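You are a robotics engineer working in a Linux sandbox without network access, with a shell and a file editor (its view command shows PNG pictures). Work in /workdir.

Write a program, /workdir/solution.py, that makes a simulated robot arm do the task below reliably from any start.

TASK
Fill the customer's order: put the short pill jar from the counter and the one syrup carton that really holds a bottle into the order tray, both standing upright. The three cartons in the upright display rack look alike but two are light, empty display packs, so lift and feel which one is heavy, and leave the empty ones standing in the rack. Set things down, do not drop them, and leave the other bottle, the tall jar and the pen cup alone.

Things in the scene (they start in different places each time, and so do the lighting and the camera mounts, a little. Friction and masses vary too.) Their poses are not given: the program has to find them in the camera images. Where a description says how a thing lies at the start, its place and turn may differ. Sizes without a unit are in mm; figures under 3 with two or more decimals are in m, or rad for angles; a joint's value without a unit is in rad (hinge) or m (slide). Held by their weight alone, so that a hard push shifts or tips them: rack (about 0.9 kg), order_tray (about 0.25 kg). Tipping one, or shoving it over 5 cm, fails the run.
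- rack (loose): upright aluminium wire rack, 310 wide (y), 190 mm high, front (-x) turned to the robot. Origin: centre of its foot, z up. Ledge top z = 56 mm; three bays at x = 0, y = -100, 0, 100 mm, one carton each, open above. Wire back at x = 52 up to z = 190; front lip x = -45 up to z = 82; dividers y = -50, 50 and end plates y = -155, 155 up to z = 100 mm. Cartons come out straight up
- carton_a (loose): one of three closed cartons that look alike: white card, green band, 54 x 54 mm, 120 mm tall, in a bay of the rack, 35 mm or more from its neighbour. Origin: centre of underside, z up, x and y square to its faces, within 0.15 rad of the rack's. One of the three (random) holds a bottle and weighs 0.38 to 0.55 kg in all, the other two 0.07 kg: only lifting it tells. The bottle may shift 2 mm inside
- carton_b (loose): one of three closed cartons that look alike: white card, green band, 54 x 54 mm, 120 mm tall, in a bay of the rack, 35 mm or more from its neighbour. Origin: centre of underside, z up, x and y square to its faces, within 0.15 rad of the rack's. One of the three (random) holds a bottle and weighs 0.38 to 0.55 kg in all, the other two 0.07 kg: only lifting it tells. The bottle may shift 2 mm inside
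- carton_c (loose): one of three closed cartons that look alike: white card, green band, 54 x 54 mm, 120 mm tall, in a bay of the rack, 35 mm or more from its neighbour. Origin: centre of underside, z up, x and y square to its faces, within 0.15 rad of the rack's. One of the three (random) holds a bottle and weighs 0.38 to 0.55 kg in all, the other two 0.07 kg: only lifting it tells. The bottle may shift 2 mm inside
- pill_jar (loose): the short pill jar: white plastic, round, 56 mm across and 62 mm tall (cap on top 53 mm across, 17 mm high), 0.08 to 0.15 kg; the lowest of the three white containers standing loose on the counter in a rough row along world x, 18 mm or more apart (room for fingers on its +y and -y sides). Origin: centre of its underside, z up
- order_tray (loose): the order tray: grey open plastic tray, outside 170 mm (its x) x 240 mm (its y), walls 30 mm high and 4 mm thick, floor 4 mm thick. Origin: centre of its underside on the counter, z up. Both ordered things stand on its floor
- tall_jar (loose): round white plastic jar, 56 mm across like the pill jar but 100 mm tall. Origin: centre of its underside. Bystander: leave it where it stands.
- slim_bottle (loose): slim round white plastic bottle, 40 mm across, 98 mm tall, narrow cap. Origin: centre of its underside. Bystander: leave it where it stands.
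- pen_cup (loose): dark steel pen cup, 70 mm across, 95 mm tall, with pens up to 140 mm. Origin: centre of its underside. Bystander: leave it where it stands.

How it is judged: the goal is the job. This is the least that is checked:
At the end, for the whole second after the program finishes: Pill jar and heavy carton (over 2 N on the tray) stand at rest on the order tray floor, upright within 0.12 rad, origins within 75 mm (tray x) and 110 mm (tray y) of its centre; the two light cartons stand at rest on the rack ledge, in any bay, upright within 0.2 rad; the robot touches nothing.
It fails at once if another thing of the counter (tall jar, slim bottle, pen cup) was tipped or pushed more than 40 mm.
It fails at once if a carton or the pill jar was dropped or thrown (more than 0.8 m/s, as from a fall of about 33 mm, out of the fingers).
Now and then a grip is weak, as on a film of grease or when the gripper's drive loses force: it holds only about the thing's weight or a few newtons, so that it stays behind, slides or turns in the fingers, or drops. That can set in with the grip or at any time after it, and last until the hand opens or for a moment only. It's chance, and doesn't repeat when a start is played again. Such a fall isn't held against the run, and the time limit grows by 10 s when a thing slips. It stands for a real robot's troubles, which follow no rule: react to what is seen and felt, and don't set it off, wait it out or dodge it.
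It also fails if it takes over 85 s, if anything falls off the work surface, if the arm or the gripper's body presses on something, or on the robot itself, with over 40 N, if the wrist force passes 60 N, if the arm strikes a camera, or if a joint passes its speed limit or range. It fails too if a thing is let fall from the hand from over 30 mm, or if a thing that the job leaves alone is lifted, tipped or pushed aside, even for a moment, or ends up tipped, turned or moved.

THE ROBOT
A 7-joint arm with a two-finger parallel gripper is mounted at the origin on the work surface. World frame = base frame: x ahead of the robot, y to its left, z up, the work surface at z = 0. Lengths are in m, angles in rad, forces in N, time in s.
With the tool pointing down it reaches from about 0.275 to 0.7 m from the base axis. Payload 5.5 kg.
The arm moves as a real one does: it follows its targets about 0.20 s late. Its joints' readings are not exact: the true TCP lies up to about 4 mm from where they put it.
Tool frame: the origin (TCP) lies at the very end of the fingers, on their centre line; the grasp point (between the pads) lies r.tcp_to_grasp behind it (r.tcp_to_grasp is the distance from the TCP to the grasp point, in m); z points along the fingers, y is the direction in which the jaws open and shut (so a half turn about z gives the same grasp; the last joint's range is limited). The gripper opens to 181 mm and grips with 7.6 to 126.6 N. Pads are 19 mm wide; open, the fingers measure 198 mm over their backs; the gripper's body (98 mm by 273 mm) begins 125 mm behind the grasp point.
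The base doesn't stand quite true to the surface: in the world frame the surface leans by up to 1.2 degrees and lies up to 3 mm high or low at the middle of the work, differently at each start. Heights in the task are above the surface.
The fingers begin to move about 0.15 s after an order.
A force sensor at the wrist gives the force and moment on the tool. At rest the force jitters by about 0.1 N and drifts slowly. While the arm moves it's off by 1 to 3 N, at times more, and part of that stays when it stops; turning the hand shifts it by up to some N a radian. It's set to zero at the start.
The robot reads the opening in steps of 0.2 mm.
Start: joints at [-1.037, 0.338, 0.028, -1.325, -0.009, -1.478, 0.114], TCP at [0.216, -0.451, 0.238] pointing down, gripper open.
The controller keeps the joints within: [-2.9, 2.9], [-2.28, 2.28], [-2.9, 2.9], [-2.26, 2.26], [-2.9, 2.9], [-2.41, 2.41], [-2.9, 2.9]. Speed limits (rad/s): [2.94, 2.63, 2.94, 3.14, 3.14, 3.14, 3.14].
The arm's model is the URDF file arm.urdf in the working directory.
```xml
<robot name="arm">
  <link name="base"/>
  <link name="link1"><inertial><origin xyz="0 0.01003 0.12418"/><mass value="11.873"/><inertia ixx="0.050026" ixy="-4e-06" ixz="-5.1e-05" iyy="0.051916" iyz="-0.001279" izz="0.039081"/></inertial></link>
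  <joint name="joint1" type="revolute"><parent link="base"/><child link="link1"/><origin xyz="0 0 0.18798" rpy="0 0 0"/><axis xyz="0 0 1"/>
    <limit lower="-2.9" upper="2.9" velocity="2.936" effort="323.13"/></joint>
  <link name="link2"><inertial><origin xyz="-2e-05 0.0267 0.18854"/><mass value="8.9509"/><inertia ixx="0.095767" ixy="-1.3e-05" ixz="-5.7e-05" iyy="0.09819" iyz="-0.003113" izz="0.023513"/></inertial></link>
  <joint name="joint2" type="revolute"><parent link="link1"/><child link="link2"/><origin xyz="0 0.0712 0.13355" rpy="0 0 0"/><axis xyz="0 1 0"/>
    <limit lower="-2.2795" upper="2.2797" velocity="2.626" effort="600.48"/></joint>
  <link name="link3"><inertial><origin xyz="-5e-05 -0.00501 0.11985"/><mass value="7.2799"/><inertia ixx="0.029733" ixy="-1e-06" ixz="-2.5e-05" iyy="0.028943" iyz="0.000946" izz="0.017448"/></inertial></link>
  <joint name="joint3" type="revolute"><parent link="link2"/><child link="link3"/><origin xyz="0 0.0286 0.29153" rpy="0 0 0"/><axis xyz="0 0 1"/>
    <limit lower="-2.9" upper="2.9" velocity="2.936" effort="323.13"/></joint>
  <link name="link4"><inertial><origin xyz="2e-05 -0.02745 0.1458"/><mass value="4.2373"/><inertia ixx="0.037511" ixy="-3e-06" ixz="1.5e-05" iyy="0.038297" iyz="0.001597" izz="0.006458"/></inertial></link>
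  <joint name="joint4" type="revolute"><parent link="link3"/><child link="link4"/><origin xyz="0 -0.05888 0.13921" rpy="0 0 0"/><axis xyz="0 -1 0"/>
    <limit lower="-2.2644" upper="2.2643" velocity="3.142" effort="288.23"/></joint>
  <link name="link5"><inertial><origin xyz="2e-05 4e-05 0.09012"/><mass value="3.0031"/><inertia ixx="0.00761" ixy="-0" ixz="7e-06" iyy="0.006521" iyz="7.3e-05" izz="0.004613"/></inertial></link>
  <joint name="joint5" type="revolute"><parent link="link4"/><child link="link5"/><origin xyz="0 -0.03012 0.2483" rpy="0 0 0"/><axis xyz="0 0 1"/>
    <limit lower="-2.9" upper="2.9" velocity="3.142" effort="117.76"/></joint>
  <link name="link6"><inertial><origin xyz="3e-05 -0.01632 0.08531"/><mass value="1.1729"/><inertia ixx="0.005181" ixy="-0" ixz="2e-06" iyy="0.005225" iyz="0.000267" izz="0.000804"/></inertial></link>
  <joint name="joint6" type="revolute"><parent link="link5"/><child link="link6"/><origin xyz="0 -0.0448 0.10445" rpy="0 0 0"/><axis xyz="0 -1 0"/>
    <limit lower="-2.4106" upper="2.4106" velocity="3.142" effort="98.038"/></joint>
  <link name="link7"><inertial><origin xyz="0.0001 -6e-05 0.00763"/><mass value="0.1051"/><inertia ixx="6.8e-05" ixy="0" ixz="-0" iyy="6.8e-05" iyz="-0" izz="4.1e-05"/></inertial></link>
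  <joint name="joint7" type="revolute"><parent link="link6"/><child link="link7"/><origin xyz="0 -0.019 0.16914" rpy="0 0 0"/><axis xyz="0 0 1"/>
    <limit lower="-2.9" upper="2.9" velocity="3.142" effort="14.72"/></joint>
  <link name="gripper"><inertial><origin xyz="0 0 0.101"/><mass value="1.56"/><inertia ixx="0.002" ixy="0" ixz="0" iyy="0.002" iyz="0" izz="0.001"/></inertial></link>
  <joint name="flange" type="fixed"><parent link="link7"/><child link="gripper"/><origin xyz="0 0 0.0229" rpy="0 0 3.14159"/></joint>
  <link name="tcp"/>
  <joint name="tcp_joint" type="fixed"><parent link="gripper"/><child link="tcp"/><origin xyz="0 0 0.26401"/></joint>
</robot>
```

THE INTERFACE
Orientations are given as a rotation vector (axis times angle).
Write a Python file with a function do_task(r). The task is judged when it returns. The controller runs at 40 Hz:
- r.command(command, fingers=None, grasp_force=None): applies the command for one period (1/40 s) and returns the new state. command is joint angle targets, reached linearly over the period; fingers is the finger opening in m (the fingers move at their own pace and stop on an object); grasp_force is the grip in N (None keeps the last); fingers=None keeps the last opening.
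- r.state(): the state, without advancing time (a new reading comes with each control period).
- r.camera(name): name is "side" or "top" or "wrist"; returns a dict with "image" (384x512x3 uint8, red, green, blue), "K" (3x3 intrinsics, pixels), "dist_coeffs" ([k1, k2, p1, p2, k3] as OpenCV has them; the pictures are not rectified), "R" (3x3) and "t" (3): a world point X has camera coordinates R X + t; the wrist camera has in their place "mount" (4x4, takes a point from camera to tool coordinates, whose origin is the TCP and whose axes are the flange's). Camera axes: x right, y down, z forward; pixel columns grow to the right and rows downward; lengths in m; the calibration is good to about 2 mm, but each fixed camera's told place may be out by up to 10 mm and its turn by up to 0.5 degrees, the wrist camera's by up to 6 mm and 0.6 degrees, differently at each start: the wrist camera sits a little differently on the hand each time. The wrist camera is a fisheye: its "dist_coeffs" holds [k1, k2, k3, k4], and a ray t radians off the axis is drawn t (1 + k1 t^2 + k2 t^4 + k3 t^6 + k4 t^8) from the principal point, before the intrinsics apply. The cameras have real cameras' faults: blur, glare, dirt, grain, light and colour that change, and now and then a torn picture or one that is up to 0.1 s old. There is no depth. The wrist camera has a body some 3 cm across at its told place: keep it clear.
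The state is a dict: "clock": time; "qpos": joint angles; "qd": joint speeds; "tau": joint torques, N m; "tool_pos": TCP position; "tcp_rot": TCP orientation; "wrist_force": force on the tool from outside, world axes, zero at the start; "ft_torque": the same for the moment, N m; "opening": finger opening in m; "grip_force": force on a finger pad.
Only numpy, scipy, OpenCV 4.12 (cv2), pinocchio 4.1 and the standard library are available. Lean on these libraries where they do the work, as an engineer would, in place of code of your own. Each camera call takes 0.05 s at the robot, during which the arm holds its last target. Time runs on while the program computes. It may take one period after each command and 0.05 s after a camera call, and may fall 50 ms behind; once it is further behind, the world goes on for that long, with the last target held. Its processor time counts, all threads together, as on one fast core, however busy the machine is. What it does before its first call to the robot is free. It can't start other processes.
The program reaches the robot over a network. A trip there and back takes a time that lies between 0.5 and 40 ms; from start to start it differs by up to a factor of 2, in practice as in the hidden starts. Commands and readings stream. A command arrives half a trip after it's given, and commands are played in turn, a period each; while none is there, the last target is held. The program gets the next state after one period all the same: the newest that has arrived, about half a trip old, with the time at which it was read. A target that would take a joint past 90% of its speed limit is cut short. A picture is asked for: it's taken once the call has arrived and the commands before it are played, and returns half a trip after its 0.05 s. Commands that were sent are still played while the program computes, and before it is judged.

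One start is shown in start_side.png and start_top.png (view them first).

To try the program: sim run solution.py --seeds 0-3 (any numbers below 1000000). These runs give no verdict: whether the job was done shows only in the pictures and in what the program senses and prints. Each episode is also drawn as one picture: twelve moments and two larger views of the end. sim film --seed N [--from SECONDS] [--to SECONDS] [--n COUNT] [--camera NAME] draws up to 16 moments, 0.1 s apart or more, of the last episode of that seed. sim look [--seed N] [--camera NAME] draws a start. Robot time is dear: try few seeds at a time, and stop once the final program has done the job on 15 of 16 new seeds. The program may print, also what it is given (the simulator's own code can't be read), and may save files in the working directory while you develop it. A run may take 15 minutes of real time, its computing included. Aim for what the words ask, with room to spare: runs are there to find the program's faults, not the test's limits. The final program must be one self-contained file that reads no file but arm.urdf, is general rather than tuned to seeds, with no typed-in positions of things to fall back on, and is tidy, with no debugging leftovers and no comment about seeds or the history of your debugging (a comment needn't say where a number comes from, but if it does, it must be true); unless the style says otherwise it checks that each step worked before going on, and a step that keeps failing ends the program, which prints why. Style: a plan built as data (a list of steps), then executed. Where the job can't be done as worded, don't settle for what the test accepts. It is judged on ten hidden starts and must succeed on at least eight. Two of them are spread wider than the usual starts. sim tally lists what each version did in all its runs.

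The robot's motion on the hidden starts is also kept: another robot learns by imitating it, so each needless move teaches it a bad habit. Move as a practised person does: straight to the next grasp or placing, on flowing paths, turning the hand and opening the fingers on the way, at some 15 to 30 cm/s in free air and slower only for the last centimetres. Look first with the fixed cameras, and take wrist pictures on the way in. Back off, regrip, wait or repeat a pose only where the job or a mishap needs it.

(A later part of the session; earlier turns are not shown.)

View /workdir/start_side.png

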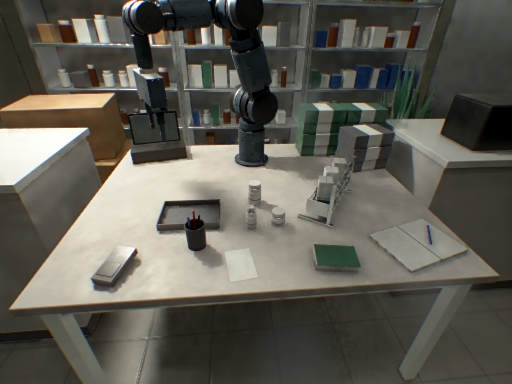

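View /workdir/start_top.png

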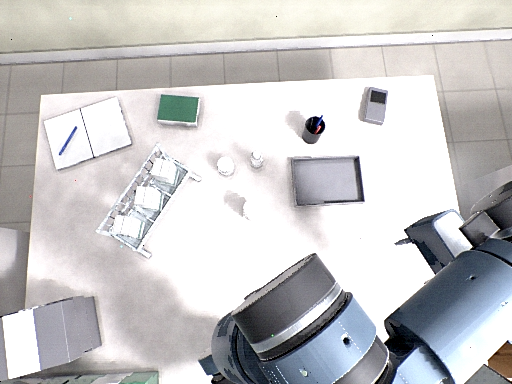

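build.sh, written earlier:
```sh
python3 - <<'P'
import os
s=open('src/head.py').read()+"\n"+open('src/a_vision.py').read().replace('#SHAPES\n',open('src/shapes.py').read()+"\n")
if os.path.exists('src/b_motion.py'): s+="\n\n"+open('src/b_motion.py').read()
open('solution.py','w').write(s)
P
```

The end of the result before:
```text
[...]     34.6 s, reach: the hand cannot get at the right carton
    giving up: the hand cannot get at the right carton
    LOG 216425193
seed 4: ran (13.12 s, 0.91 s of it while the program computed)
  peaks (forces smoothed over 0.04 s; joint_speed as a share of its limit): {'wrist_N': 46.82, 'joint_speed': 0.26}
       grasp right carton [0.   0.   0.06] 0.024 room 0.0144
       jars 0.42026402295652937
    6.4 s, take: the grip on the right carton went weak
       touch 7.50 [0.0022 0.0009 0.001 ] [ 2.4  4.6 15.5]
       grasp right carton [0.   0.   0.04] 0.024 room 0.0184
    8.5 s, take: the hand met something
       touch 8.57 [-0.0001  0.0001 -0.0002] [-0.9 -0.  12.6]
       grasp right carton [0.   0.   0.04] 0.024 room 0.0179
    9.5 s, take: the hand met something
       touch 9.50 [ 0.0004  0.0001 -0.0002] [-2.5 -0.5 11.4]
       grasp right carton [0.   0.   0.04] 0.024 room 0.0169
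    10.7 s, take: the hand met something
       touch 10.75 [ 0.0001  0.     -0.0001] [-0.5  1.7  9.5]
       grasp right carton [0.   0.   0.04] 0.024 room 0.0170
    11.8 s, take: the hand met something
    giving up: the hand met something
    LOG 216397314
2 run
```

```bash
cd /workdir; grep "slip?" run_6-6.txt; python3 lg.py f 216425193 16 20.8 8; python3 lg.py p 216357863 3; sim film --seed 3 --from 12.5 --to 22 --n 12 --camera side
```

View /workdir/pics/z.png

```text
       slip? 0.01 0.17 vs 0.15
       slip? -0.002 0.26 vs 0.26
       slip? 0.008 0.33 vs 0.25
       slip? -0.002 0.26 vs 0.26
       slip? 0.0 0.33 vs 0.33
       slip? 0.006 0.32 vs 0.30
16.008 [ 552.4 -283.3  215.5] cmd z 183.7 F [ 0.2 -0.3  1.3] M [-0.79  0.31 -0.03] w 78.1 g 0.0/11.0 c 0
16.208 [ 547.4 -297.   186.1] cmd z 151.6 F [ 0.9 -0.5  0.3] M [-0.91  0.39 -0.01] w 78.1 g 0.0/11.0 c 0
16.408 [ 540.6 -313.   152.9] cmd z 124.0 F [-1.7 -0.8 -0.3] M [-0.94  0.39 -0.01] w 78.1 g 0.0/11.0 c 0
16.608 [ 534.3 -325.2  124.4] cmd z 101.0 F [-0.2 -0.4  0.8] M [-0.93  0.37 -0.02] w 78.1 g 0.0/11.0 c 0
16.875 [ 530.4 -337.5   97.3] cmd z 82.4 F [ 0.1  0.5 -1.2] M [-0.94  0.39 -0.02] w 78.1 g 0.0/11.0 c 0
17.075 [ 533.4 -343.5   85.4] cmd z 64.1 F [ 0.5 -0.2  1.1] M [-0.92  0.34 -0.06] w 78.1 g 0.0/11.0 c 0
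17.275 [ 531.8 -341.5   65.6] cmd z 43.2 F [ 0.4 -1.1 -1.4] M [-0.9   0.4  -0.01] w 78.1 g 0.0/11.0 c 0
17.475 [ 531.4 -340.9   44.6] cmd z 26.6 F [ 0.2 -0.5 -0.7] M [-0.93  0.4  -0.01] w 78.1 g 0.0/11.0 c 0
17.675 [ 531.1 -340.6   28. ] cmd z 19.4 F [ 0.3 -0.9 -0.1] M [-0.94  0.39 -0.01] w 78.1 g 0.0/11.0 c 0
17.933 [ 531.3 -340.8   20. ] cmd z 18.9 F [ 0.2 -0.1 -0.4] M [-0.93  0.4  -0.01] w 77.2 g 0.0/50.0 c 8
18.133 [ 531.4 -341.    19.6] cmd z 19.0 F [-0.1 -1.   3.1] M [-0.53  0.32 -0.05] w 53.6 g 49.9/50.0 c 0
18.333 [ 531.4 -341.    19.5] cmd z 26.1 F [-0.2 -0.6  3.2] M [-0.55  0.33 -0.04] w 53.6 g 49.9/50.0 c 1
18.533 [ 529.2 -338.6   21.6] cmd z 53.3 F [ 1.1  0.1 -6. ] M [-1.75  0.68 -0.04] w 53.6 g 49.9/50.0 c 0
18.733 [ 527.1 -342.2   48.9] cmd z 75.3 F [-0.1 -0.3 -5.1] M [-1.61  0.66 -0.01] w 53.6 g 49.9/50.0 c 1
18.933 [ 528.7 -347.8   70.7] cmd z 86.2 F [-0.1 -1.3 -3. ] M [-1.42  0.37 -0.03] w 53.6 g 49.9/50.0 c 0
19.133 [ 534.4 -349.6   82. ] cmd z 95.5 F [ 1.6 -0.7 -5.1] M [-1.06 -0.08 -0.06] w 53.6 g 49.9/50.0 c 0
19.333 [ 539.1 -352.2   92.8] cmd z 102.9 F [ 0.5 -0.4 -4.3] M [-0.45 -0.13 -0.01] w 53.6 g 49.9/50.0 c 0
19.533 [ 543.1 -356.8  102.9] cmd z 108.2 F [ 2.   0.2 -4. ] M [0.07 0.03 0.  ] w 53.6 g 49.9/50.0 c 0
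19.733 [ 546.8 -361.   109.9] cmd z 111.6 F [ 0.5  0.  -3.3] M [0.45 0.38 0.01] w 53.6 g 49.9/50.0 c 0
19.933 [ 550.7 -358.9  114.1] cmd z 111.1 F [-1.9  0.2 -3.8] M [0.68 0.91 0.05] w 53.6 g 49.9/50.0 c 0
20.133 [ 549.8 -355.4  113.6] cmd z 98.1 F [ 0.2 -0.2 -4. ] M [0.56 1.11 0.03] w 53.6 g 49.9/50.0 c 0
20.333 [ 537.9 -353.4  103.3] cmd z 71.7 F [ 0.5 -0.6 -3.6] M [ 0.28  1.1  -0.04] w 53.8 g 11.0/11.0 c 0
20.533 [ 514.8 -341.9   79.1] cmd z 51.9 F [ 8.4 -3.  10. ] M [-0.59 -1.55  0.02] w 54.0 g 11.0/11.0 c 0
20.733 [ 500.8 -333.4   58.7] cmd z 76.8 F [-3.2 -4.9 -1.9] M [-0.39  1.18 -0.25] w 56.4 g 0.0/11.0 c 0
picture: /workdir/pics/part_1_3.png
```

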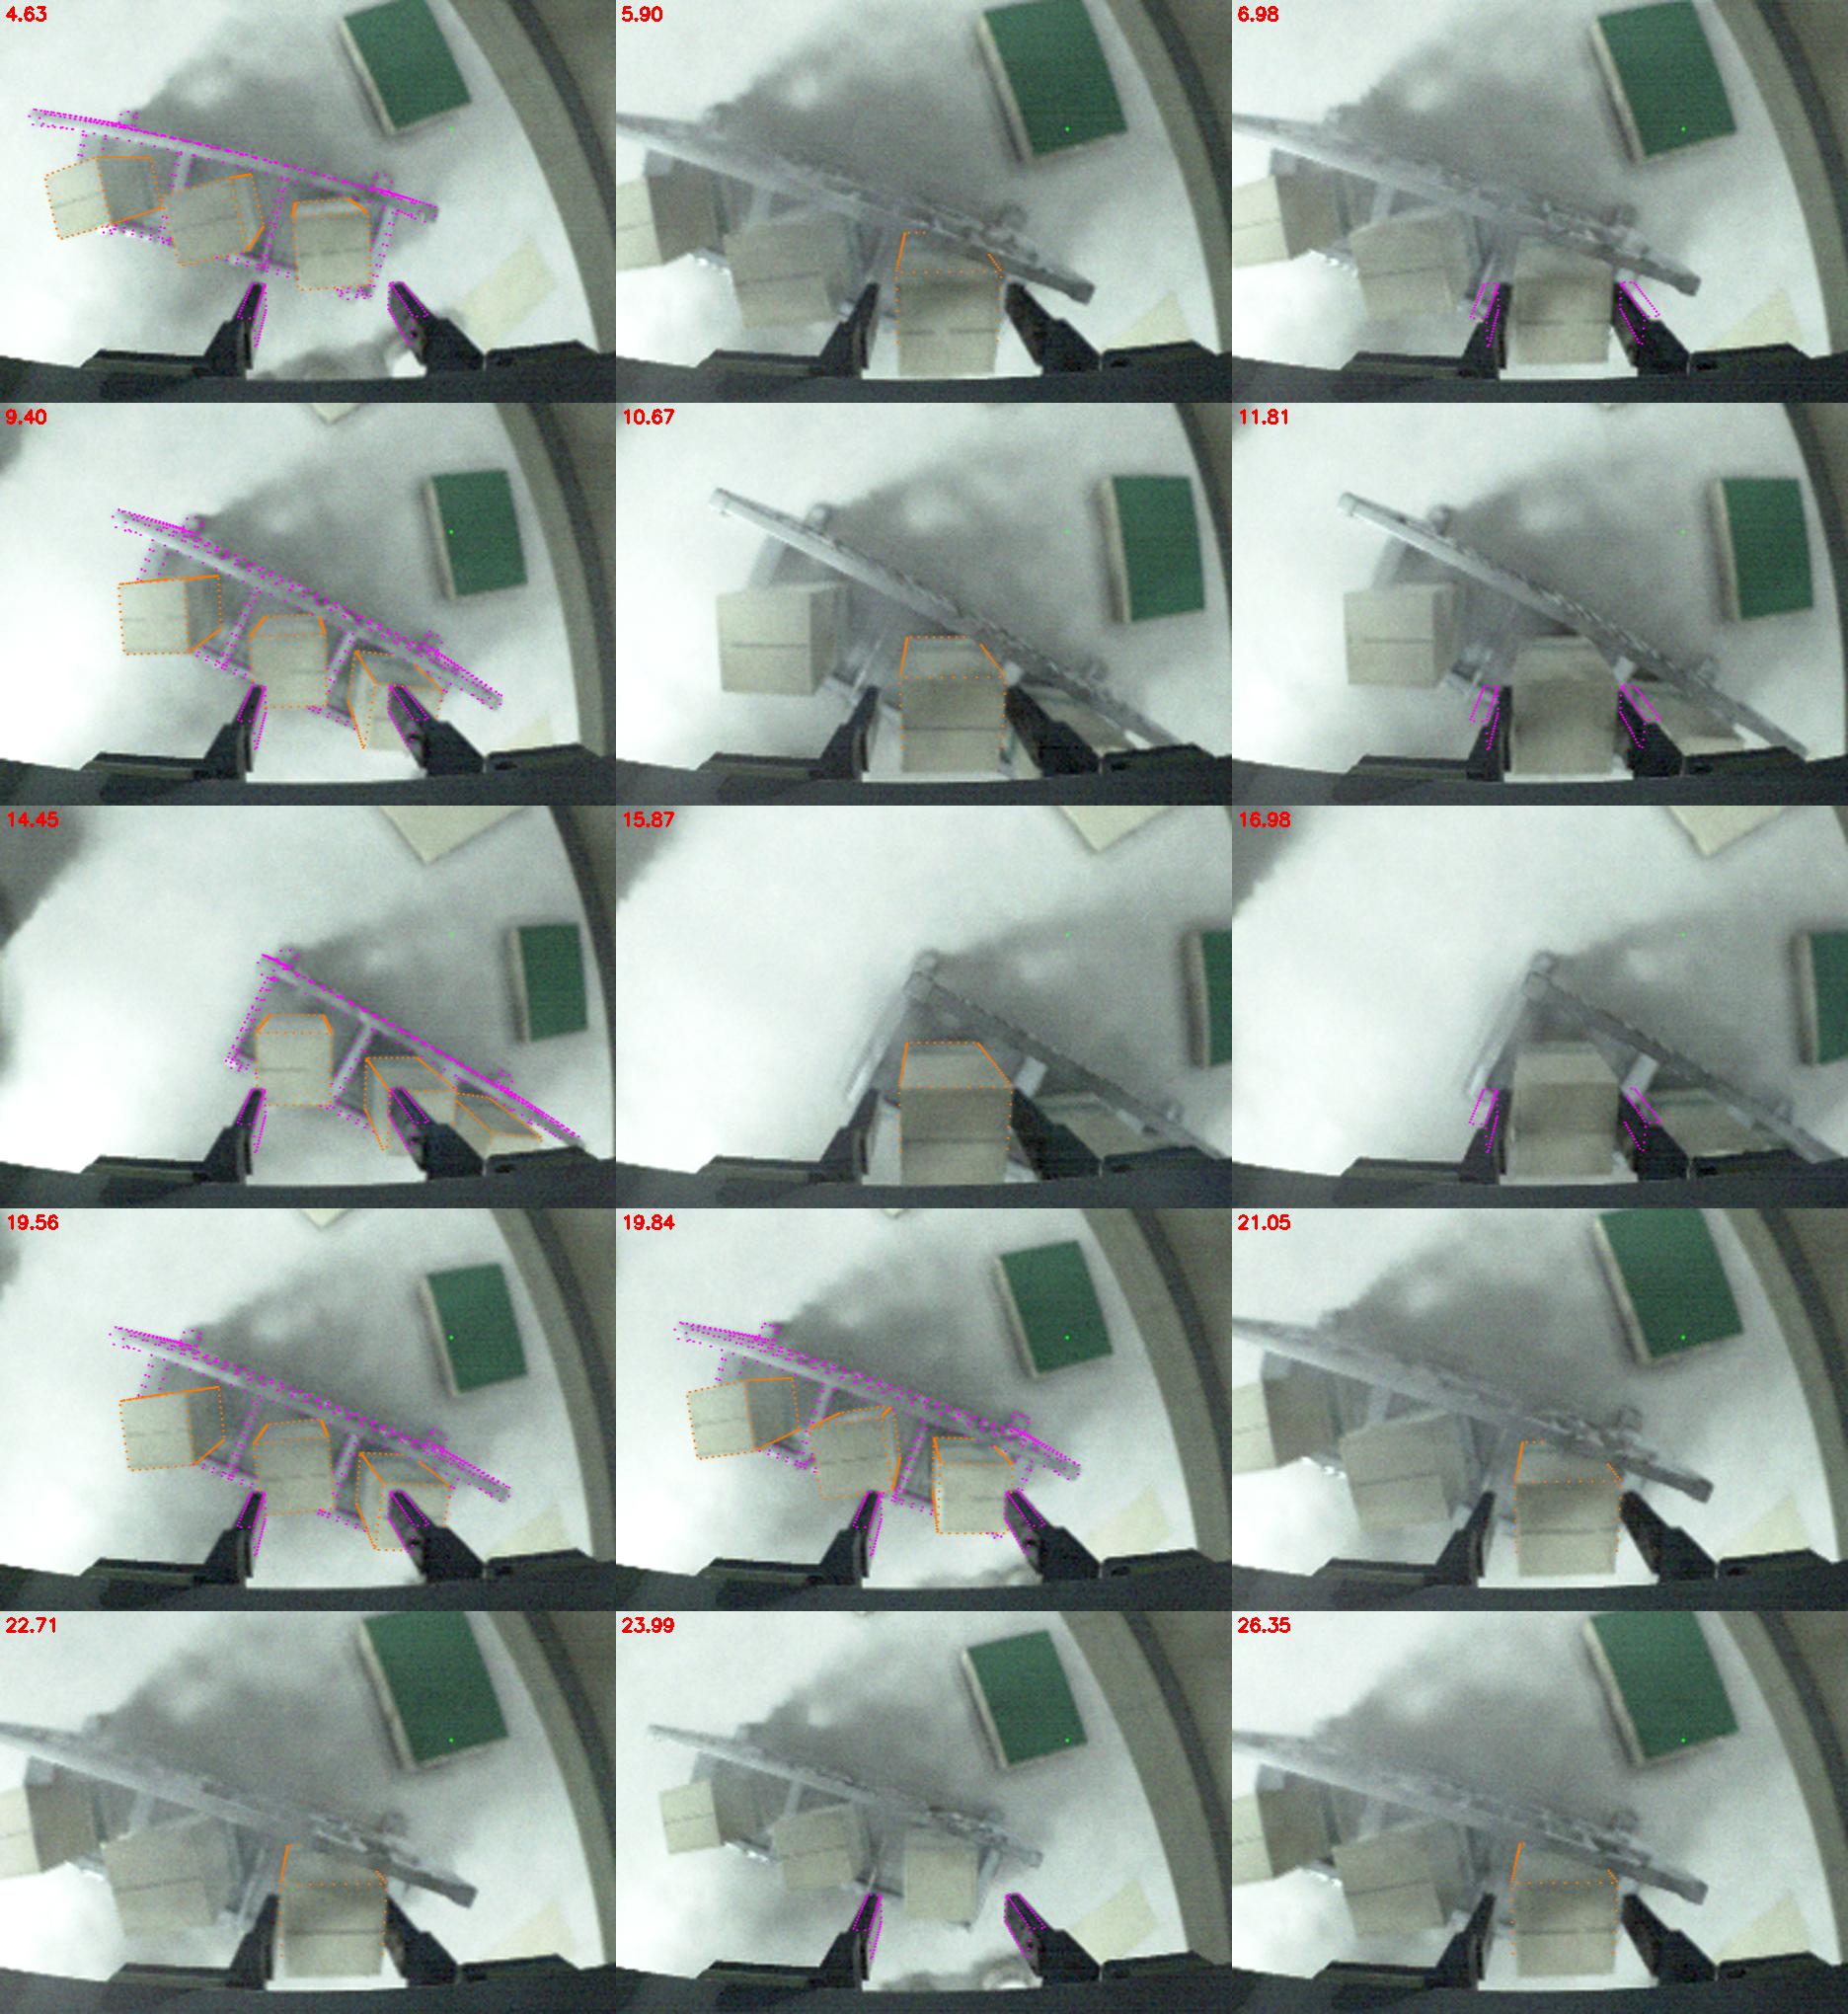

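```bash
cd /workdir; python3 - <<'E'
from lg import *
log,pics,sn=load('216425193')
for l in log:
    if 18.5<l[3]['clock']<20.7 and round(l[3]['clock']/.025)%8==0: print(l[0])
from ed import Ed
with Ed('src/b_motion.py') as e:
    e.between('    def tick','    def wait','''    def tick(self):
        """One period. If the joints cannot keep up with the path, the path waits for them."""
        if not self.behind:
            self.trail.append(self.guide)
        step = self.solve(self.q, tool_pose(self.KERNEL @ np.array(self.trail)))[0] - self.q
        excess = np.abs(step).max() / (JOINT_RATE * DT)
        self.q, self.behind = self.q + step / max(excess, 1), excess > 1.5
        self.state = self.r.command(self.q, self.fingers, self.squeeze)
        self.forces.append(self.state["wrist_force"])

    def advance(self, target, speed):
        """One period towards a tool pose. Returns whether the guide point is there."""
        way = tool_vector(target) - self.guide
        periods = max(np.linalg.norm(way[:3]) / speed, np.abs(way[3:]).max() / TURN_RATE) / DT
        if self.behind:
            periods = np.inf
        self.guide = self.guide + way / max(periods, 1)
        self.tick()
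        return periods <= 1

    def settle(self, within):
        """Wait until the hand has come this near to the guide point."""
        self.wait(1.2, lambda: self.lag() < within and np.linalg.norm((self.trail[2] - self.guide)[:3]) < within / 4)

''')
    e.rep('''        self.fingers, self.squeeze = self.state["opening"], None''','''        self.fingers, self.squeeze, self.behind = self.state["opening"], None, False''')
    e.rep('''        self.go(goal, 0.012, 0.11)
        self.go(goal, 0.0, GENTLE)
        self.arm.wait(1, lambda: self.arm.lag() < 0.006)''','''        if (self.guided() - goal())[2, 3] > 0.012:
            self.go(goal, 0.012, 0.11)
        self.go(goal, 0.0, GENTLE)
        self.arm.settle(0.005)''')
    e.rep('''        arm.wait(0.1)
        scene.loosen''','''        arm.wait(0.1)
        arm.halt()
        scene.loosen''')
    e.rep("self.arm.wait(1, lambda: self.arm.lag() < 0.008)","self.arm.settle(0.008)")
    e.rep("self.arm.wait(0.8, lambda: self.arm.lag() < 0.003)","self.arm.settle(0.003)")
    e.rep("arm.wait(1, lambda: arm.lag() < 0.004)","arm.settle(0.004)")
    e.rep('''        level = self.empty_force[2] - self.weights.get(item, 0.0)
''','''        level = arm.force(16)[2]
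''')
    e.rep('''            if arm.force(2)[2] > level + 3 + 25 * np.linalg.norm(arm.spin()[:3]) or there and arm.lag() < 0.002:''','''            near = (self.actual() - goal())[2, 3] < 0.015
            if arm.force(2)[2] > level + (3 if near else 8) or there and arm.lag() < 0.002:''')
    e.rep('''            if self.look(item)[1][item] >= SEEN:
                return
        elif self.held:''','''            return
        if self.held:''')
    e.rep("(-1.15, -0.95, -0.75, -0.55, 0.55, 0.75, 0.95, 1.15)","np.outer((-1, 1), (0.55, 0.75, 0.95, 1.15, np.pi / 2)).ravel()")
    e.rep('''A lying item is taken with
        the hand leaning towards its top, so that the hand need not lie flat to stand it up."""''','''A lying item is taken with
        the hand leaning towards its top, so that it can be stood up, or failing that from straight above."""''')
    e.between('    def plan_placing','    def set_down','''    def plan_placing(self, item):
        """The item's pose in the tray: the jar at the end nearer to where it stood, the carton at the other."""
        side = np.sign(self.scene.where("tall jar", "tray")[1, 3]) * (0.045 if item == PILL_JAR else -0.06)
        options = grid((-0.025, 0, 0.025), side * np.array([1, 0.6, -1]), np.arange(16) * np.pi / 8)
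        spots = np.array([pose(x, y, TRAY_FLOOR, turn) for x, y, turn in options])
        poses = self.scene.where("tray", "counter") @ spots @ self.scene.where("hand", item)
        costs = 10 * np.abs(options[:, 0]) + 15 * np.abs(options[:, 1] - side)
        best, room = self.choose(poses, np.r_[hand_points(0.08), self.held_points(0.025)], costs, 0.018)
        if best is None:
            raise Mishap(f"there is no room for the {item} in the tray")
        print("   place", options[best].round(3), "room %.4f" % room)
        return spots[best]

    def plan_turning(self, item):
        """A pose in the tray for an item that is held lying, from which a leaning hand can stand it up."""
        shape, tray = self.scene.shape[item], self.scene.where("tray", "counter")
        options = grid((-0.03, 0, 0.03), (-0.04, 0, 0.04), np.arange(16) * np.pi / 8)
        flat = pose(*-(self.taken_from @ self.scene.local[item])[:2, 3]) @ self.taken_from @ self.scene.local[item]
        flat = pose(-shape.top / 2, 0, TRAY_FLOOR + 0.028 - flat[2, 3], -np.arctan2(flat[1, 2], flat[0, 2])) @ flat
        spots = np.array([pose(x, y, 0, turn) @ flat for x, y, turn in options])
        poses = tray @ spots @ self.scene.where("hand", item)
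        leaning = tray @ np.array([pose(x, y, 0, turn) for x, y, turn in options]) @ tool_pose((0, 0, 0.024, 0, 0.7, 0))
        outward = (tray @ spots)[:, :2, 2] @ tray[:2, 3] / np.linalg.norm(tray[:2, 3])
        costs = 8 * np.abs(outward + 0.3) + 10 * (clearance(self.scene.prisms(), leaning, hand_points(0.08)) < 0.008)
        best, _ = self.choose(poses, np.r_[hand_points(0.08), self.held_points(0.025)], costs, 0.012)
        if best is None:
            raise Mishap(f"there is no room to turn the {item}")
        return spots[best]

''')
    e.rep("self.scene.shape[self.held].creases[::3, 0] + up * UP)","self.scene.shape[self.held].creases[::3, 0] + up * UP)")
    e.rep('''        spot = self.plan_placing(item)
''','''        lying = abs(self.scene.local[item][2, 2]) < 0.2
        spot = self.plan_turning(item) if lying else self.plan_placing(item)
''')
    e.rep('''        self.set_down(goal, 0.007)
''','''        self.set_down(goal, 0.007)
        if lying:
            raise Mishap(f"the {item} is turned round but has yet to be stood up")
''')
    e.between('    def held_points','    def route','''    def held_points(self, up=UP * 0):
        """Points on the held item's edges, shifted by `up` in the item's frame, in the tool frame."""
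        return moved(self.scene.where(self.held, "hand"), self.scene.shape[self.held].creases[::3, 0] + up)

''')
    e.rep("self.held_points(0.025)], costs, 0.018","self.held_points(0.025 * UP)], costs, 0.018")
    e.rep("self.held_points(0.025)], costs, 0.012","self.held_points(0.02 * flat[2, :3])], costs, 0.012")
    e.between("        flat = pose(*-(self","        spots = np.array([pose(x, y, 0, turn) @","""        flat = self.taken_from @ self.scene.local[item]
        flat = pose(yaw=-np.arctan2(flat[1, 2], flat[0, 2])) @ flat
        flat[:3, 3] = -shape.top / 2, 0, TRAY_FLOOR + 0.028
""")
with Ed('src/head.py') as e: e.rep("TURN_RATE = 1.2                # rad/s","TURN_RATE, JOINT_RATE = 1.2, 1.8       # rad/s")
with Ed('fault.py') as e: e.rep("if gaps(tp,P)","if ('out' not in _MODE or np.cos(yaw+(tilt<0)*np.pi-np.arctan2(xy[1],xy[0]))>.9 and np.hypot(*xy)>.55) and gaps(tp,P)"); e.rep("range(500)","range(3000)")
E
sh build.sh; echo "drive1 grease3" > mode.txt; sh rf.sh 9-9;  echo "tipcarton" > mode.txt; sh rf.sh 3-4
```

```text
[-0.861  1.095  0.    -0.606  0.523 -1.732  1.053]
[-0.753  1.08   0.    -0.517  0.371 -1.784  0.988]
[-0.633  0.98   0.    -0.641  0.196 -1.679  0.84 ]
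[-0.532  0.815  0.    -0.927  0.051 -1.44   0.69 ]
[-0.461  0.636  0.    -1.264 -0.059 -1.129  0.552]
[-0.442  0.474  0.    -1.594 -0.123 -0.777  0.387]
[-0.493  0.372  0.    -1.828 -0.033 -0.465  0.074]
[-0.557  0.355  0.    -1.868  0.21  -0.397 -0.286]
[-0.647  0.37   0.    -1.871  0.453 -0.44  -0.646]
[-0.758  0.417  0.    -1.858  0.663 -0.539 -1.006]
[-0.784  0.432  0.    -1.851  0.711 -0.568 -1.096]
seed 9: ran (31.1 s, 1.93 s of it while the program computed)
  peaks (forces smoothed over 0.04 s; joint_speed as a share of its limit): {'wrist_N': 22.59, 'joint_speed': 0.39}
       grasp right carton [0.   0.   0.04] 0.024 room 0.0140
    TEST ['drive1']
       jars 0.4097422217023953
    6.5 s, take: the grip on the right carton went weak
       touch 7.42 [ 0.0011  0.0005 -0.0007] [-0.9  0.3 -0.2]
       grasp right carton [0.   0.   0.04] 0.024 room 0.0142
    the right carton weighs 4.6 N
       place [-0.025 -0.06   0.393] room 0.0207
       touch 13.88 [ 0.0003 -0.0003  0.0072] [ 4.1  5.9 18.2]
       grasp pill jar [0.2  0.   0.04] 0.024 room 0.0360
    TEST ['grease3']
       place [0.    0.045 0.393] room 0.0187
    19.1 s, _d: the pill jar slid 29 mm in the fingers
       finds [([0.497, 0.018, 0.0], 1, 0.56), ([0.49, 0.033, 0.002], 1, 0.91), ([0.505, 0.031, 0.002], 1, 0.73), ([0.515, -0.014, 0.002], 1, 0.43), ([0.477, 0.036, 0.002], 1, 0.73), ([0.47, 0.035, 0.03], 0, 0.49), ([0.47, 0.035, 0.03], 0, 0.49), ([0.47, 0.037,
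       relocated [[1.0, 0.0, 0.0, 0.491], [0.0, 1.0, 0.0, 0.033], [0.0, -0.0, 1.0, 0.001]] 0.5366098838602322
       grasp pill jar [0.2  0.   0.04] 0.024 room 0.0387
       place [0.    0.045 0.393] room 0.0189
       touch 28.25 [-0.0001 -0.0004  0.0021] [-1.   4.  10.2]
    the order is filled
    LOG 216561754
1 run
seed 3: ran (30.96 s, 1.95 s of it while the program computed)
  peaks (forces smoothed over 0.04 s; joint_speed as a share of its limit): {'wrist_N': 15.49, 'joint_speed': 0.55}
       grasp right carton [0.   0.   0.06] 0.024 room 0.0118
       jars 0.4007675123363715
    the right carton weighs 3.4 N
    TIP at [ 0.364 -0.155] top towards -1.27
       touch 11.13 [ 0.      0.0001 -0.0062] [ 0.3  0.  -4.5]
    12.0 s, _d: TEST: tipped over
       finds [([0.364, -0.155, 0.014], 1, 0.18), ([0.0, -0.115, 0.0], 1, 0.6), ([0.414, -0.292, 0.002], 1, 0.46), ([0.414, -0.287, 0.002], 1, 0.46), ([0.411, -0.28, 0.002], 1, 0.41), ([0.411, -0.262, 0.002], 1, 0.45), ([0.373, -0.182, 0.03], 0, 0.86), ([0.409,
       relocated [[-0.0, 0.959, 0.282, 0.375], [0.0, 0.282, -0.959, -0.182], [-1.0, -0.0, -0.0, 0.029]] 0.6031762337699151
       grasp right carton [ 0.   -0.75  0.06] 0.024 room 0.0112
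       place [ 0.    -0.06   5.105] room 0.0207
       touch 21.37 [-0.0002 -0.0008  0.0009] [-3.5  1.6  6.7]
       grasp pill jar [5.11 0.   0.04] 0.024 room 0.0360
       place [0.    0.045 0.   ] room 0.0170
       touch 28.04 [ 0.0003  0.0003 -0.0001] [-1.5  2.1 16. ]
    the order is filled
    LOG 216595397
seed 4: ran (36.32 s, 4.12 s of it while the program computed)
  peaks (forces smoothed over 0.04 s; joint_speed as a share of its limit): {'wrist_N': 22.4, 'joint_speed': 0.55}
       grasp right carton [0.   0.   0.06] 0.024 room 0.0144
       jars 0.4206268813042935
    the right carton weighs 4.7 N
    TIP at [ 0.407 -0.189] top towards -2.73
       touch 11.43 [-0.     -0.0002 -0.0021] [-2.5 -1.3  6.4]
    12.2 s, _d: TEST: tipped over
       finds [([0.407, -0.19, 0.018], 1, 0.35), ([-0.009, -0.103, 0.0], 1, 0.55), ([0.324, -0.067, 0.002], 1, 0.19), ([0.334, -0.087, 0.002], 1, 0.12), ([0.322, -0.062, 0.002], 1, 0.19), ([0.319, -0.06, 0.002], 1, 0.16), ([0.536, -0.215, 0.03], 0, 0.78), ([0.4
       relocated [[-0.0, 0.994, -0.109, 0.535], [-0.0, -0.109, -0.994, -0.214], [-1.0, -0.0, 0.0, 0.032]] 0.44422140581960284
       grasp right carton [ 0.   -0.95  0.06] 0.024 room 0.0125
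    18.8 s, take: the fingers did not close on the right carton
       finds [([0.535, -0.214, 0.032], 0, 0.29), ([-0.006, -0.098, 0.0], 1, 0.22), ([0.497, -0.306, 0.002], 1, 0.36), ([0.495, -0.326, 0.002], 1, 0.36), ([0.57, -0.329, 0.002], 1, 0.47), ([0.57, -0.329, 0.002], 1, 0.47), ([0.501, -0.272, 0.03], 0, 0.35), ([0.5
       relocated [[-0.0, 0.987, -0.161, 0.568], [-0.0, -0.161, -0.987, -0.331], [-1.0, 0.0, 0.0, 0.03]] 0.44617631489644594
       grasp right carton [ 0.   -1.57  0.06] 0.024 room 0.0120
    24.1 s, take: the fingers did not close on the right carton
       finds [([0.571, -0.333, 0.029], 0, 0.49), ([0.004, -0.115, 0.0], 1, 0.21), ([0.503, -0.32, 0.002], 1, 0.38), ([0.781, -0.5, 0.002], 1, 0.46), ([0.436, -0.333, 0.002], 1, 0.22), ([0.503, -0.32, 0.002], 1, 0.39), ([0.477, -0.377, 0.03], 0, 0.36), ([0.514,
       relocated [[-0.0, 0.989, -0.146, 0.571], [-0.0, -0.146, -0.989, -0.332], [-1.0, 0.0, 0.0, 0.029]] 0.40609823409357054
       grasp right carton [ 0.   -1.57  0.06] 0.024 room 0.0109
    29.6 s, take: the fingers did not close on the right carton
       finds [([0.573, -0.333, 0.029], 0, 0.53), ([-0.004, -0.11, 0.0], 1, 0.16), ([0.503, -0.323, 0.002], 1, 0.41), ([0.78, -0.5, 0.002], 1, 0.46), ([0.503, -0.323, 0.002], 1, 0.4), ([0.503, -0.32, 0.002], 1, 0.38), ([0.508, -0.479, 0.03], 0, 0.31), ([0.508, 
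       relocated [[-0.0, 0.988, -0.153, 0.572], [-0.0, -0.153, -0.988, -0.331], [-1.0, -0.0, 0.0, 0.029]] 0.4272808619132231
       grasp right carton [ 0.   -1.57  0.06] 0.024 room 0.0107
    35.0 s, take: the fingers did not close on the right carton
    giving up: the fingers did not close on the right carton
    LOG 216598816
2 run
```

```bash
cd /workdir; python3 - <<'E'
from lg import *
log,pics,sn=load('216598816')
k=[i for i,p in enumerate(pics) if p[0]=='side' and i>6][0]
cv2.imwrite('pics/z.png',np.hstack([cv2.resize(pics[k-1][1]['image'][60:290,110:410],None,fx=3,fy=3,interpolation=cv2.INTER_CUBIC),cv2.resize(pics[k][1]['image'][40:270,80:380],None,fx=3,fy=3,interpolation=cv2.INTER_CUBIC)])[...,::-1])
E
python3 lg.py f 216561754 18.3 20.6 6
```

View /workdir/pics/z.png

```text
18.317 [486.8  27.6  15.6] cmd z 16.7 F [-0.5  0.3 -0. ] M [ 0.   -0.04 -0.  ] w 75.3 g 0.0/18.0 c 0
18.467 [486.8  27.7  15.5] cmd z 16.7 F [-0.4  0.   0.3] M [-0.11 -0.04  0.  ] w 55.7 g 18.0/18.0 c 13
18.617 [486.8  27.7  15.5] cmd z 19.1 F [-0.2 -0.  -0. ] M [-0.1  -0.04 -0.  ] w 55.7 g 18.0/18.0 c 1
18.767 [483.6  27.2  15.7] cmd z 32.0 F [-0.2 -0.2 -0.7] M [ 0.01 -0.07 -0.  ] w 56.9 g 0.0/18.0 c 0
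18.917 [480.9  26.7  24.5] cmd z 58.3 F [-0.6  1.8 -1.5] M [ 0. -0.  0.] w 58.1 g 0.0/18.0 c 2
19.067 [484.4  26.7  48.5] cmd z 94.4 F [ 0.1  0.3 -0.7] M [ 0.1  -0.04  0.  ] w 58.1 g 0.0/18.0 c 1
19.217 [487.9  19.2  79.9] cmd z 100.8 F [-1.5 -1.   1.5] M [-0.03 -0.04  0.  ] w 58.1 g 0.0/18.0 c 1
19.367 [490.8  13.4  96.9] cmd z 100.8 F [-0.3 -0.1  1.3] M [-0.02 -0.05  0.  ] w 50.5 g 0.0/18.0 c 1
19.517 [489.5  10.9  99.1] cmd z 101.6 F [-0.  -0.  -0.1] M [-0.01 -0.03  0.  ] w 20.1 g 0.0/18.0 c 0
19.667 [489.5   9.9 100.2] cmd z 108.0 F [-0.3  0.2 -0.2] M [ 0.01 -0.03 -0.01] w 29.7 g 0.0/18.0 c 0
19.817 [489.2   9.4 105.1] cmd z 127.0 F [ 0.1  0.8 -0.8] M [ 0.   -0.03  0.01] w 61.6 g 0.0/18.0 c 0
19.967 [489.8   9.3 121. ] cmd z 155.8 F [-1.   0.2 -0.4] M [ 0.   -0.04 -0.01] w 79.1 g 0.0/18.0 c 0
20.117 [490.8   9.4 146.6] cmd z 185.7 F [ 0.5  0.8 -0.8] M [ 0.01 -0.04 -0.  ] w 80.0 g 0.0/18.0 c 0
20.267 [491.6   9.5 175.7] cmd z 209.7 F [-0.2  0.1 -0.7] M [ 0.01 -0.02 -0.01] w 80.0 g 0.0/18.0 c 0
20.417 [492.7   9.6 201.2] cmd z 216.7 F [0.5 1.4 1.2] M [ 0.01 -0.02 -0.  ] w 80.0 g 0.0/18.0 c 0
20.567 [492.5   9.9 213.4] cmd z 216.9 F [-0.1  0.7  0.4] M [ 0.01 -0.04  0.01] w 80.0 g 0.0/18.0 c 0
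```

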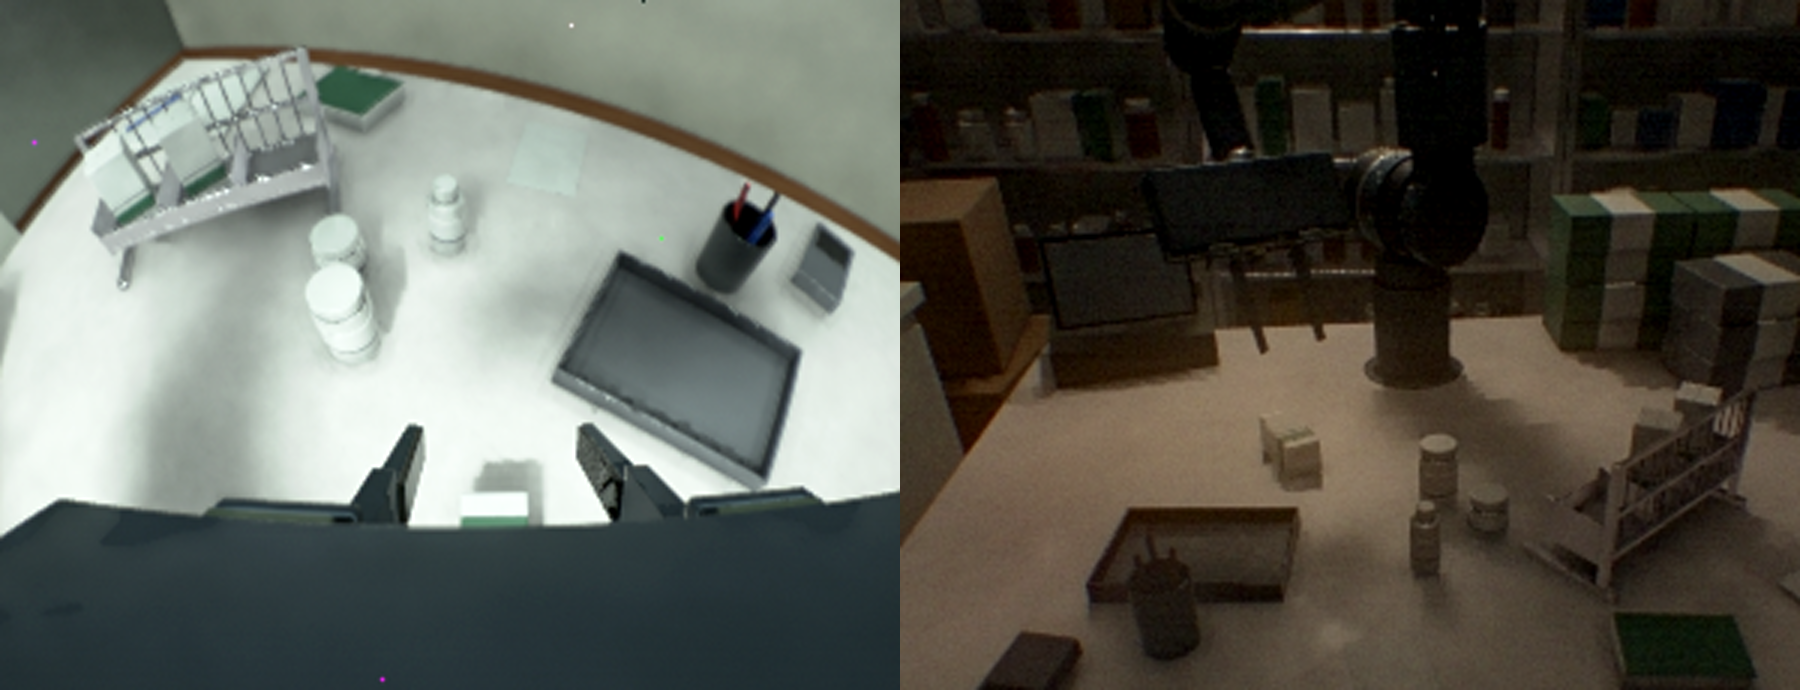

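```bash
cd /workdir; python3 - <<'E'
from ed import Ed
with Ed('src/a_vision.py') as e:
    e.between('    def without','    def field','''    def without(self, areas, lines=()):
        """A copy of the view, blank inside the convex hull of each pixel set in `areas` and along those in `lines`."""
        keep = np.ones_like(self.busy)
        for pixels, filled in [(p, True) for p in areas if len(p)] + [(p, False) for p in lines]:
            pixels = np.c_[pixels.real, pixels.imag].round().astype(np.int32)
            if filled:
                cv2.fillConvexPoly(keep, cv2.convexHull(pixels), 0)
            for pixel in () if filled else pixels.tolist():
                cv2.circle(keep, pixel, 2, 0, -1)
        keep = cv2.erode(keep, np.ones((3, 3)))
        rest = copy.copy(self)
        rest.fields, rest.busy = {0: self.fields[0] * keep[..., None]}, self.busy * keep
        return rest

    def colours(self, points):
        """Red, green and blue at points in camera coordinates."""
        pixel = self.project(points)
        return np.array([ndimage.map_coordinates(self.image[..., c], [pixel.imag, pixel.real], float, 1, "nearest")
                         for c in range(3)])

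''')
    e.between('    def blanked','    def find_jars','''    def blanked(self, views, areas, lines=()):
        """The views without the areas that some things cover, and without the edges of others."""
        return [view.without(*([view.project(self.visible_edges(view, name)[0]) for name in names]
                               for names in (areas, lines))) for view in views]

''')
    e.between('    def relocate','    def prisms','''    def relocate(self, views, name, near):
        """Find an item again, standing or lying, around the place `near`. Returns the fit's quality."""
        shape, finds = self.shape[name], []
        if shape is CARTON and np.linalg.norm(moved(self.where("ledge", "counter"), BAYS[name] * np.eye(3)[1])[:2]
                                              - near[:2]) < 0.1:
            self.find_in_bay(views, name)
            finds.append(("ledge", self.local[name], views))
        del self.shape[name]
        rest = self.blanked(views, self.shape.keys() - {"tray", "fingers"}, ["tray", "fingers"][:1])
        xy = near[:2] + grid(*[np.arange(-0.22, 0.22, 0.01)] * 2)
        solid = self.prisms()
        xy = xy[gaps(solid[solid[:, 6] > 0.04], np.c_[xy, 0 * xy[:, 0]])[0].min(0) > 0.015]
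        for how, turns in ((np.eye(4), 8 if shape is CARTON else 1), (lying(shape), 16 if shape is CARTON else 32)):
            places = np.c_[np.repeat(xy, turns, 0), np.tile(np.arange(turns) * np.pi / 16, len(xy))]
            found = self.search(rest, "counter", shape, places, (0.01, 0.01, np.pi / 16 * (turns > 1)), 4, how)
            finds += [("counter", pose(x, y, TRAY_FLOOR / 2, yaw) @ how, rest) for x, y, yaw in found]

        def start(parent, T):
            vertical = np.abs(T[2, :3])
            turn = 0.06 * vertical * (shape is CARTON or not upright(T))
            self.put(name, parent, T, np.r_[0.004 - 0.002 * vertical, turn], shape)

        def quality(find):
            start(*find[:2])
            return sum(self.fuse(view, name, least=np.inf) for view in find[2]) * self.whiteness(views, name)

        print("   finds", [(f[1][:2, 3].round(3).tolist(), round(f[1][2, 2]), round(float(quality(f)), 2), round(float(self.whiteness(views, name)), 2)) for f in finds])
        start(*max(finds, key=quality)[:2])
        if shape is CARTON and not upright(self.local[name]):
            if self.greenness(views, name, shape.top - GREEN_BAND) > self.greenness(views, name, GREEN_BAND):
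                start("counter", self.local[name] @ twist((0, 0, shape.top, np.pi, 0, 0)))
        return self.fit(views, name)

    def whiteness(self, views, name):
        """How bright an item's top is compared with the counter around it, up to 1."""
        T = self.where(name, "counter")
        centre = moved(T, UP * self.shape[name].top / 2)
        top = centre * (1, 1, 2) + grid((-0.012, 0, 0.012), (-0.012, 0, 0.012), [0])
        around = centre * (1, 1, 0) + grid(*[np.linspace(-0.15, 0.15, 7)] * 2, [0])
        ratios = [np.median(view.colours(moved(self.where("counter", view.frame), top)).mean(0))
                  / (1 + np.percentile(view.colours(moved(self.where("counter", view.frame), around)).mean(0), 75))
                  for view in views]
        return min(np.mean(ratios) / 0.85, 1)

    def greenness(self, views, name, height):
        """How green the upper face of a lying carton is, `height` from its underside."""
        up = self.where(name, "counter")[2, :3]
        points = 0.027 * up + grid((-0.015, 0, 0.015), height + np.array([-0.006, 0, 0.006])) @ [np.cross(UP, up), UP]
        colours = [view.colours(moved(self.where(name, view.frame), points)).mean(1) for view in views]
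        return sum((green - red) / (green + red + 20) for red, green, _ in colours)

''')
    e.rep('["tray", "fingers"][:1]','["tray"]')
    e.rep('''        self.image, grey = shots[0]["image"], greys[0] if len(greys) == 1 else np.median(greys, 0)
        self.grey = grey''','''        self.image, grey = shots[0]["image"], greys[0] if len(greys) == 1 else np.median(greys, 0)''')
with Ed('src/shapes.py') as e:
    e.rep("LYING = twist((-0.045, 0, 0.028, 0, np.pi / 2, 0))\n",'''

def lying(shape):
    """The pose of a carton or jar on its side, along x and centred over the origin."""
    return twist((-shape.top / 2, 0, 0.028, 0, np.pi / 2, 0))
''')
with Ed('src/b_motion.py') as e:
    e.between('    def search_for','    def recover','''    def search_for(self, item):
        """Find an item again from above the place where it was last let go or seen."""
        near = self.left_at.get(item, self.scene.where(item, "counter")[:3, 3])
        outward = np.arctan2(near[1], near[0])
        radius = np.clip(np.hypot(*near[:2]) - 0.05, 0.33, 0.62)
        yaw = np.clip(self.arm.guide[3], outward - 0.7, outward + 0.7)
        self.rise(0.22)
        self.go(lambda up: tool_pose((radius * np.cos(outward), radius * np.sin(outward), 0.23, yaw, 0, 0)), 0, 0.2)
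        self.arm.settle(0.002)
        views = [self.look("fingers", "tray", "rack")[0], self.fixed_view("side", 3)]
        quality = self.scene.relocate(views, item, near)
        print("   relocated", self.scene.where(item, "counter")[:3, 2:].round(3).T.tolist(), quality)
        if quality < SEEN:
            raise Mishap(f"the {item} is not to be found")

''')
    e.rep('''        self.rise(0.22)
        arm.wait(0.3)
''','')
    e.rep("        self.weights = {}\n","        self.weights, self.left_at = {}, {}\n")
    e.rep('''        on_ledge = item in CARTONS and abs(moved(scene.where("counter", "ledge"), T[:3, 3]) - (0, BAYS[item], 0))[:2].max() < 0.025
''','''        self.left_at[item] = T[:3, 3]
        x, y, _ = moved(scene.where("counter", "ledge"), T[:3, 3])
        on_ledge = item in CARTONS and np.hypot(x, y - BAYS[item]) < 0.03
''')
    e.rep('''        for up, speed in ((0.01, GENTLE), (1.0, 0.2)):
            self.go(lambda up: pose(z=up) @ start, np.clip(height - start[2, 3], 0, up), speed)
        self.arm.settle(0.008)''','''        for most, speed in ((0.01, GENTLE), (1.0, 0.2)):
            self.go(lambda up: pose(z=up) @ start, np.clip(height - start[2, 3], 0, most), speed)''')
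    e.rep("        self.rise(0.15)\n","        self.rise(0.15)\n        self.arm.settle(0.008)\n")
    e.rep('''            if quality < SEEN:
                self.search_for(name)
''','''            if quality < SEEN:
                self.search_for(name)
                views = [self.look("fingers")[0], views[1]]
''')
    e.rep("        flat[:3, 3] = -shape.top / 2, 0, TRAY_FLOOR + 0.028\n","        flat[:3, 3] = lying(shape)[:3, 3] + TRAY_FLOOR * UP\n")
    e.rep('''        lying = abs(self.scene.local[item][2, 2]) < 0.2
        spot = self.plan_turning(item) if lying else self.plan_placing(item)''','''        crosswise = abs(self.scene.local[item][2, 2]) < 0.2
        spot = self.plan_turning(item) if crosswise else self.plan_placing(item)''')
    e.rep("        if lying:\n","        if crosswise:\n")
E
sh build.sh; echo "tipcarton out" > mode.txt; sh rf.sh 4-5; echo "tipjar" > mode.txt; sh rf.sh 8-9
```

```text
seed 4: ran (28.55 s, 1.78 s of it while the program computed)
  peaks (forces smoothed over 0.04 s; joint_speed as a share of its limit): {'wrist_N': 20.03, 'joint_speed': 0.39}
       grasp right carton [0.   0.   0.06] 0.024 room 0.0144
       jars 0.4203506263707208
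    the right carton weighs 5.2 N
    TIP at [ 0.546 -0.34 ] top towards 1.97
       touch 11.14 [ 0.0003 -0.0003  0.004 ] [0.8 3.4 6.7]
    11.9 s, _d: TEST: tipped over
       finds [([0.554, -0.275], 1, 0.47, 0.94), ([0.548, -0.262], 1, 0.37, 0.94), ([0.551, -0.272], 1, 0.46, 0.93), ([0.394, -0.29], 1, 0.31, 0.74), ([0.4, -0.374], 0, 0.16, 1.0), ([0.402, -0.387], 0, 0.23, 1.0), ([0.663, -0.345], 0, 0.14, 0.46), ([0.521, -0.3
       relocated [[0.0, -0.0, 1.0], [0.553, -0.274, 0.002]] 0.4639467950783871
       grasp pill jar [0.2  0.   0.04] 0.024 room 0.0360
       place [ 0.    -0.045  0.   ] room 0.0190
       touch 23.35 [0.0003 0.0003 0.0028] [ 0.6  4.3 10.8]
       finds [([0.551, -0.272], 1, 0.47, 0.95), ([0.551, -0.272], 1, 0.48, 0.95), ([0.368, -0.235], 1, 0.45, 0.77), ([0.416, -0.29], 1, 0.34, 1.0), ([0.618, -0.357], 0, 0.22, 0.45), ([0.624, -0.357], 0, 0.2, 0.45), ([0.618, -0.34], 0, 0.16, 0.44), ([0.533, -0.
       relocated [[0.0, 0.0, 1.0], [0.551, -0.273, 0.002]] 0.475327968971502
    the order is filled
    LOG 216708165
seed 5: ran (45.78 s, 2.02 s of it while the program computed)
  peaks (forces smoothed over 0.04 s; joint_speed as a share of its limit): {'wrist_N': 22.25, 'joint_speed': 0.56}
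       grasp right carton [0.   0.   0.06] 0.024 room 0.0178
       jars 0.3724206401676203
    the right carton weighs 1.1 N
       touch 8.09 [ 0.0001  0.     -0.0001] [-3.1 -0.3 17.4]
       grasp middle carton [0.   0.   0.06] 0.024 room 0.0148
    the middle carton weighs 3.9 N
    TIP at [0.371 0.008] top towards -1.59
       touch 16.31 [ 0.0001  0.0002 -0.005 ] [ 1.3 -4.8  9. ]
    17.1 s, _d: TEST: tipped over
       finds [([0.369, -0.029], 1, 0.59, 1.0), ([0.374, -0.029], 1, 0.49, 1.0), ([0.369, -0.074], 1, 0.46, 0.96), ([0.369, -0.029], 1, 0.56, 1.0), ([0.379, -0.179], 0, 0.8, 1.0), ([0.371, -0.179], 0, 0.79, 1.0), ([0.374, -0.142], 0, 0.75, 1.0), ([0.379, -0.194
       relocated [[-0.031, 1.0, 0.0], [0.378, -0.18, 0.028]] 0.40350195850730364
       grasp middle carton [3.14 1.57 0.06] 0.024 room 0.0329
       touch 27.12 [ 0.0001 -0.0001 -0.0006] [ 0.7 -0.  11. ]
    27.3 s, _d: the middle carton is turned round but has yet to be stood up
       finds [([0.458, -0.353], 1, 0.35, 0.85), ([0.463, -0.351], 1, 0.33, 0.86), ([0.483, -0.356], 1, 0.32, 0.83), ([0.46, -0.363], 1, 0.27, 0.85), ([0.473, -0.432], 0, 0.85, 0.77), ([0.47, -0.431], 0, 0.8, 0.77), ([0.477, -0.433], 0, 0.96, 0.91), ([0.509, -0
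       relocated [[-0.176, -0.984, -0.0], [0.494, -0.315, 0.03]] 0.6648994809448865
       grasp middle carton [ 0.   -1.15  0.06] 0.024 room 0.0114
       place [ 0.    -0.06   4.712] room 0.0225
       touch 35.73 [-0.0013 -0.0004  0.0034] [-1.  -1.5  9.4]
       grasp pill jar [5.11 0.   0.04] 0.024 room 0.0200
       place [0.    0.045 0.   ] room 0.0190
       touch 42.83 [0.0001 0.0001 0.0004] [-0.7  2.5 18. ]
    the order is filled
    LOG 216719027
2 run
seed 8: ran (23.99 s, 1.14 s of it while the program computed)
  peaks (forces smoothed over 0.04 s; joint_speed as a share of its limit): {'wrist_N': 21.16, 'joint_speed': 0.31}
       grasp right carton [0.   0.   0.06] 0.024 room 0.0180
       re-found right carton [ 0.00636592 -0.09592926] -0.0025152382504044775 0.006 -0.1015 0.3927
       jars 0.4494321735774987
    the right carton weighs 4.2 N
       place [ 0.   -0.06  0.  ] room 0.0250
       touch 12.07 [-0.0001 -0.0002 -0.0037] [2.1 0.4 5.8]
       grasp pill jar [0.   0.   0.04] 0.024 room 0.0206
    TIP at [0.381 0.035] top towards -1.86
    16.0 s, _d: the grip on the pill jar went weak
       touch 17.14 [ 0.0038 -0.0006  0.0046] [-1.4  2.3 15.7]
       grasp pill jar [0.   0.   0.04] 0.024 room 0.0204
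       place [0.    0.045 0.   ] room 0.0201
       touch 21.08 [ 0.      0.0001 -0.002 ] [0.7 1.2 7.5]
    the order is filled
    LOG 216747172
seed 9: ran (33.72 s, 2.08 s of it while the program computed)
  peaks (forces smoothed over 0.04 s; joint_speed as a share of its limit): {'wrist_N': 20.74, 'joint_speed': 0.54}
       grasp right carton [0.   0.   0.04] 0.024 room 0.0140
       jars 0.409392850784457
    the right carton weighs 4.2 N
       place [-0.025 -0.06   0.393] room 0.0207
       touch 12.29 [-0.0002 -0.0002  0.0035] [0.1 1.1 0.9]
       grasp pill jar [0.2  0.   0.04] 0.024 room 0.0360
    TIP at [ 0.424 -0.213] top towards -1.8
       touch 20.49 [ 0.0005  0.0009 -0.0044] [ 1.2 -2.1  5.6]
    21.3 s, _d: TEST: tipped over
       finds [([0.409, -0.28], 1, 0.49, 1.0), ([0.524, -0.358], 1, 0.31, 0.96), ([0.424, -0.023], 1, 0.53, 0.85), ([0.422, -0.26], 1, 0.42, 1.0), ([0.409, -0.301], 0, 0.63, 1.0), ([0.401, -0.298], 0, 0.6, 1.0), ([0.398, -0.297], 0, 0.62, 1.0), ([0.397, -0.296]
       relocated [[0.088, 0.996, 0.0], [0.409, -0.3, 0.03]] 0.4452648900000548
       grasp pill jar [3.14 0.75 0.04] 0.024 room 0.0295
       place [-0.025  0.045  0.393] room 0.0143
       touch 30.88 [0.0001 0.     0.0031] [-0.9  1.4  4.5]
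    the order is filled
    LOG 216754742
2 run
```

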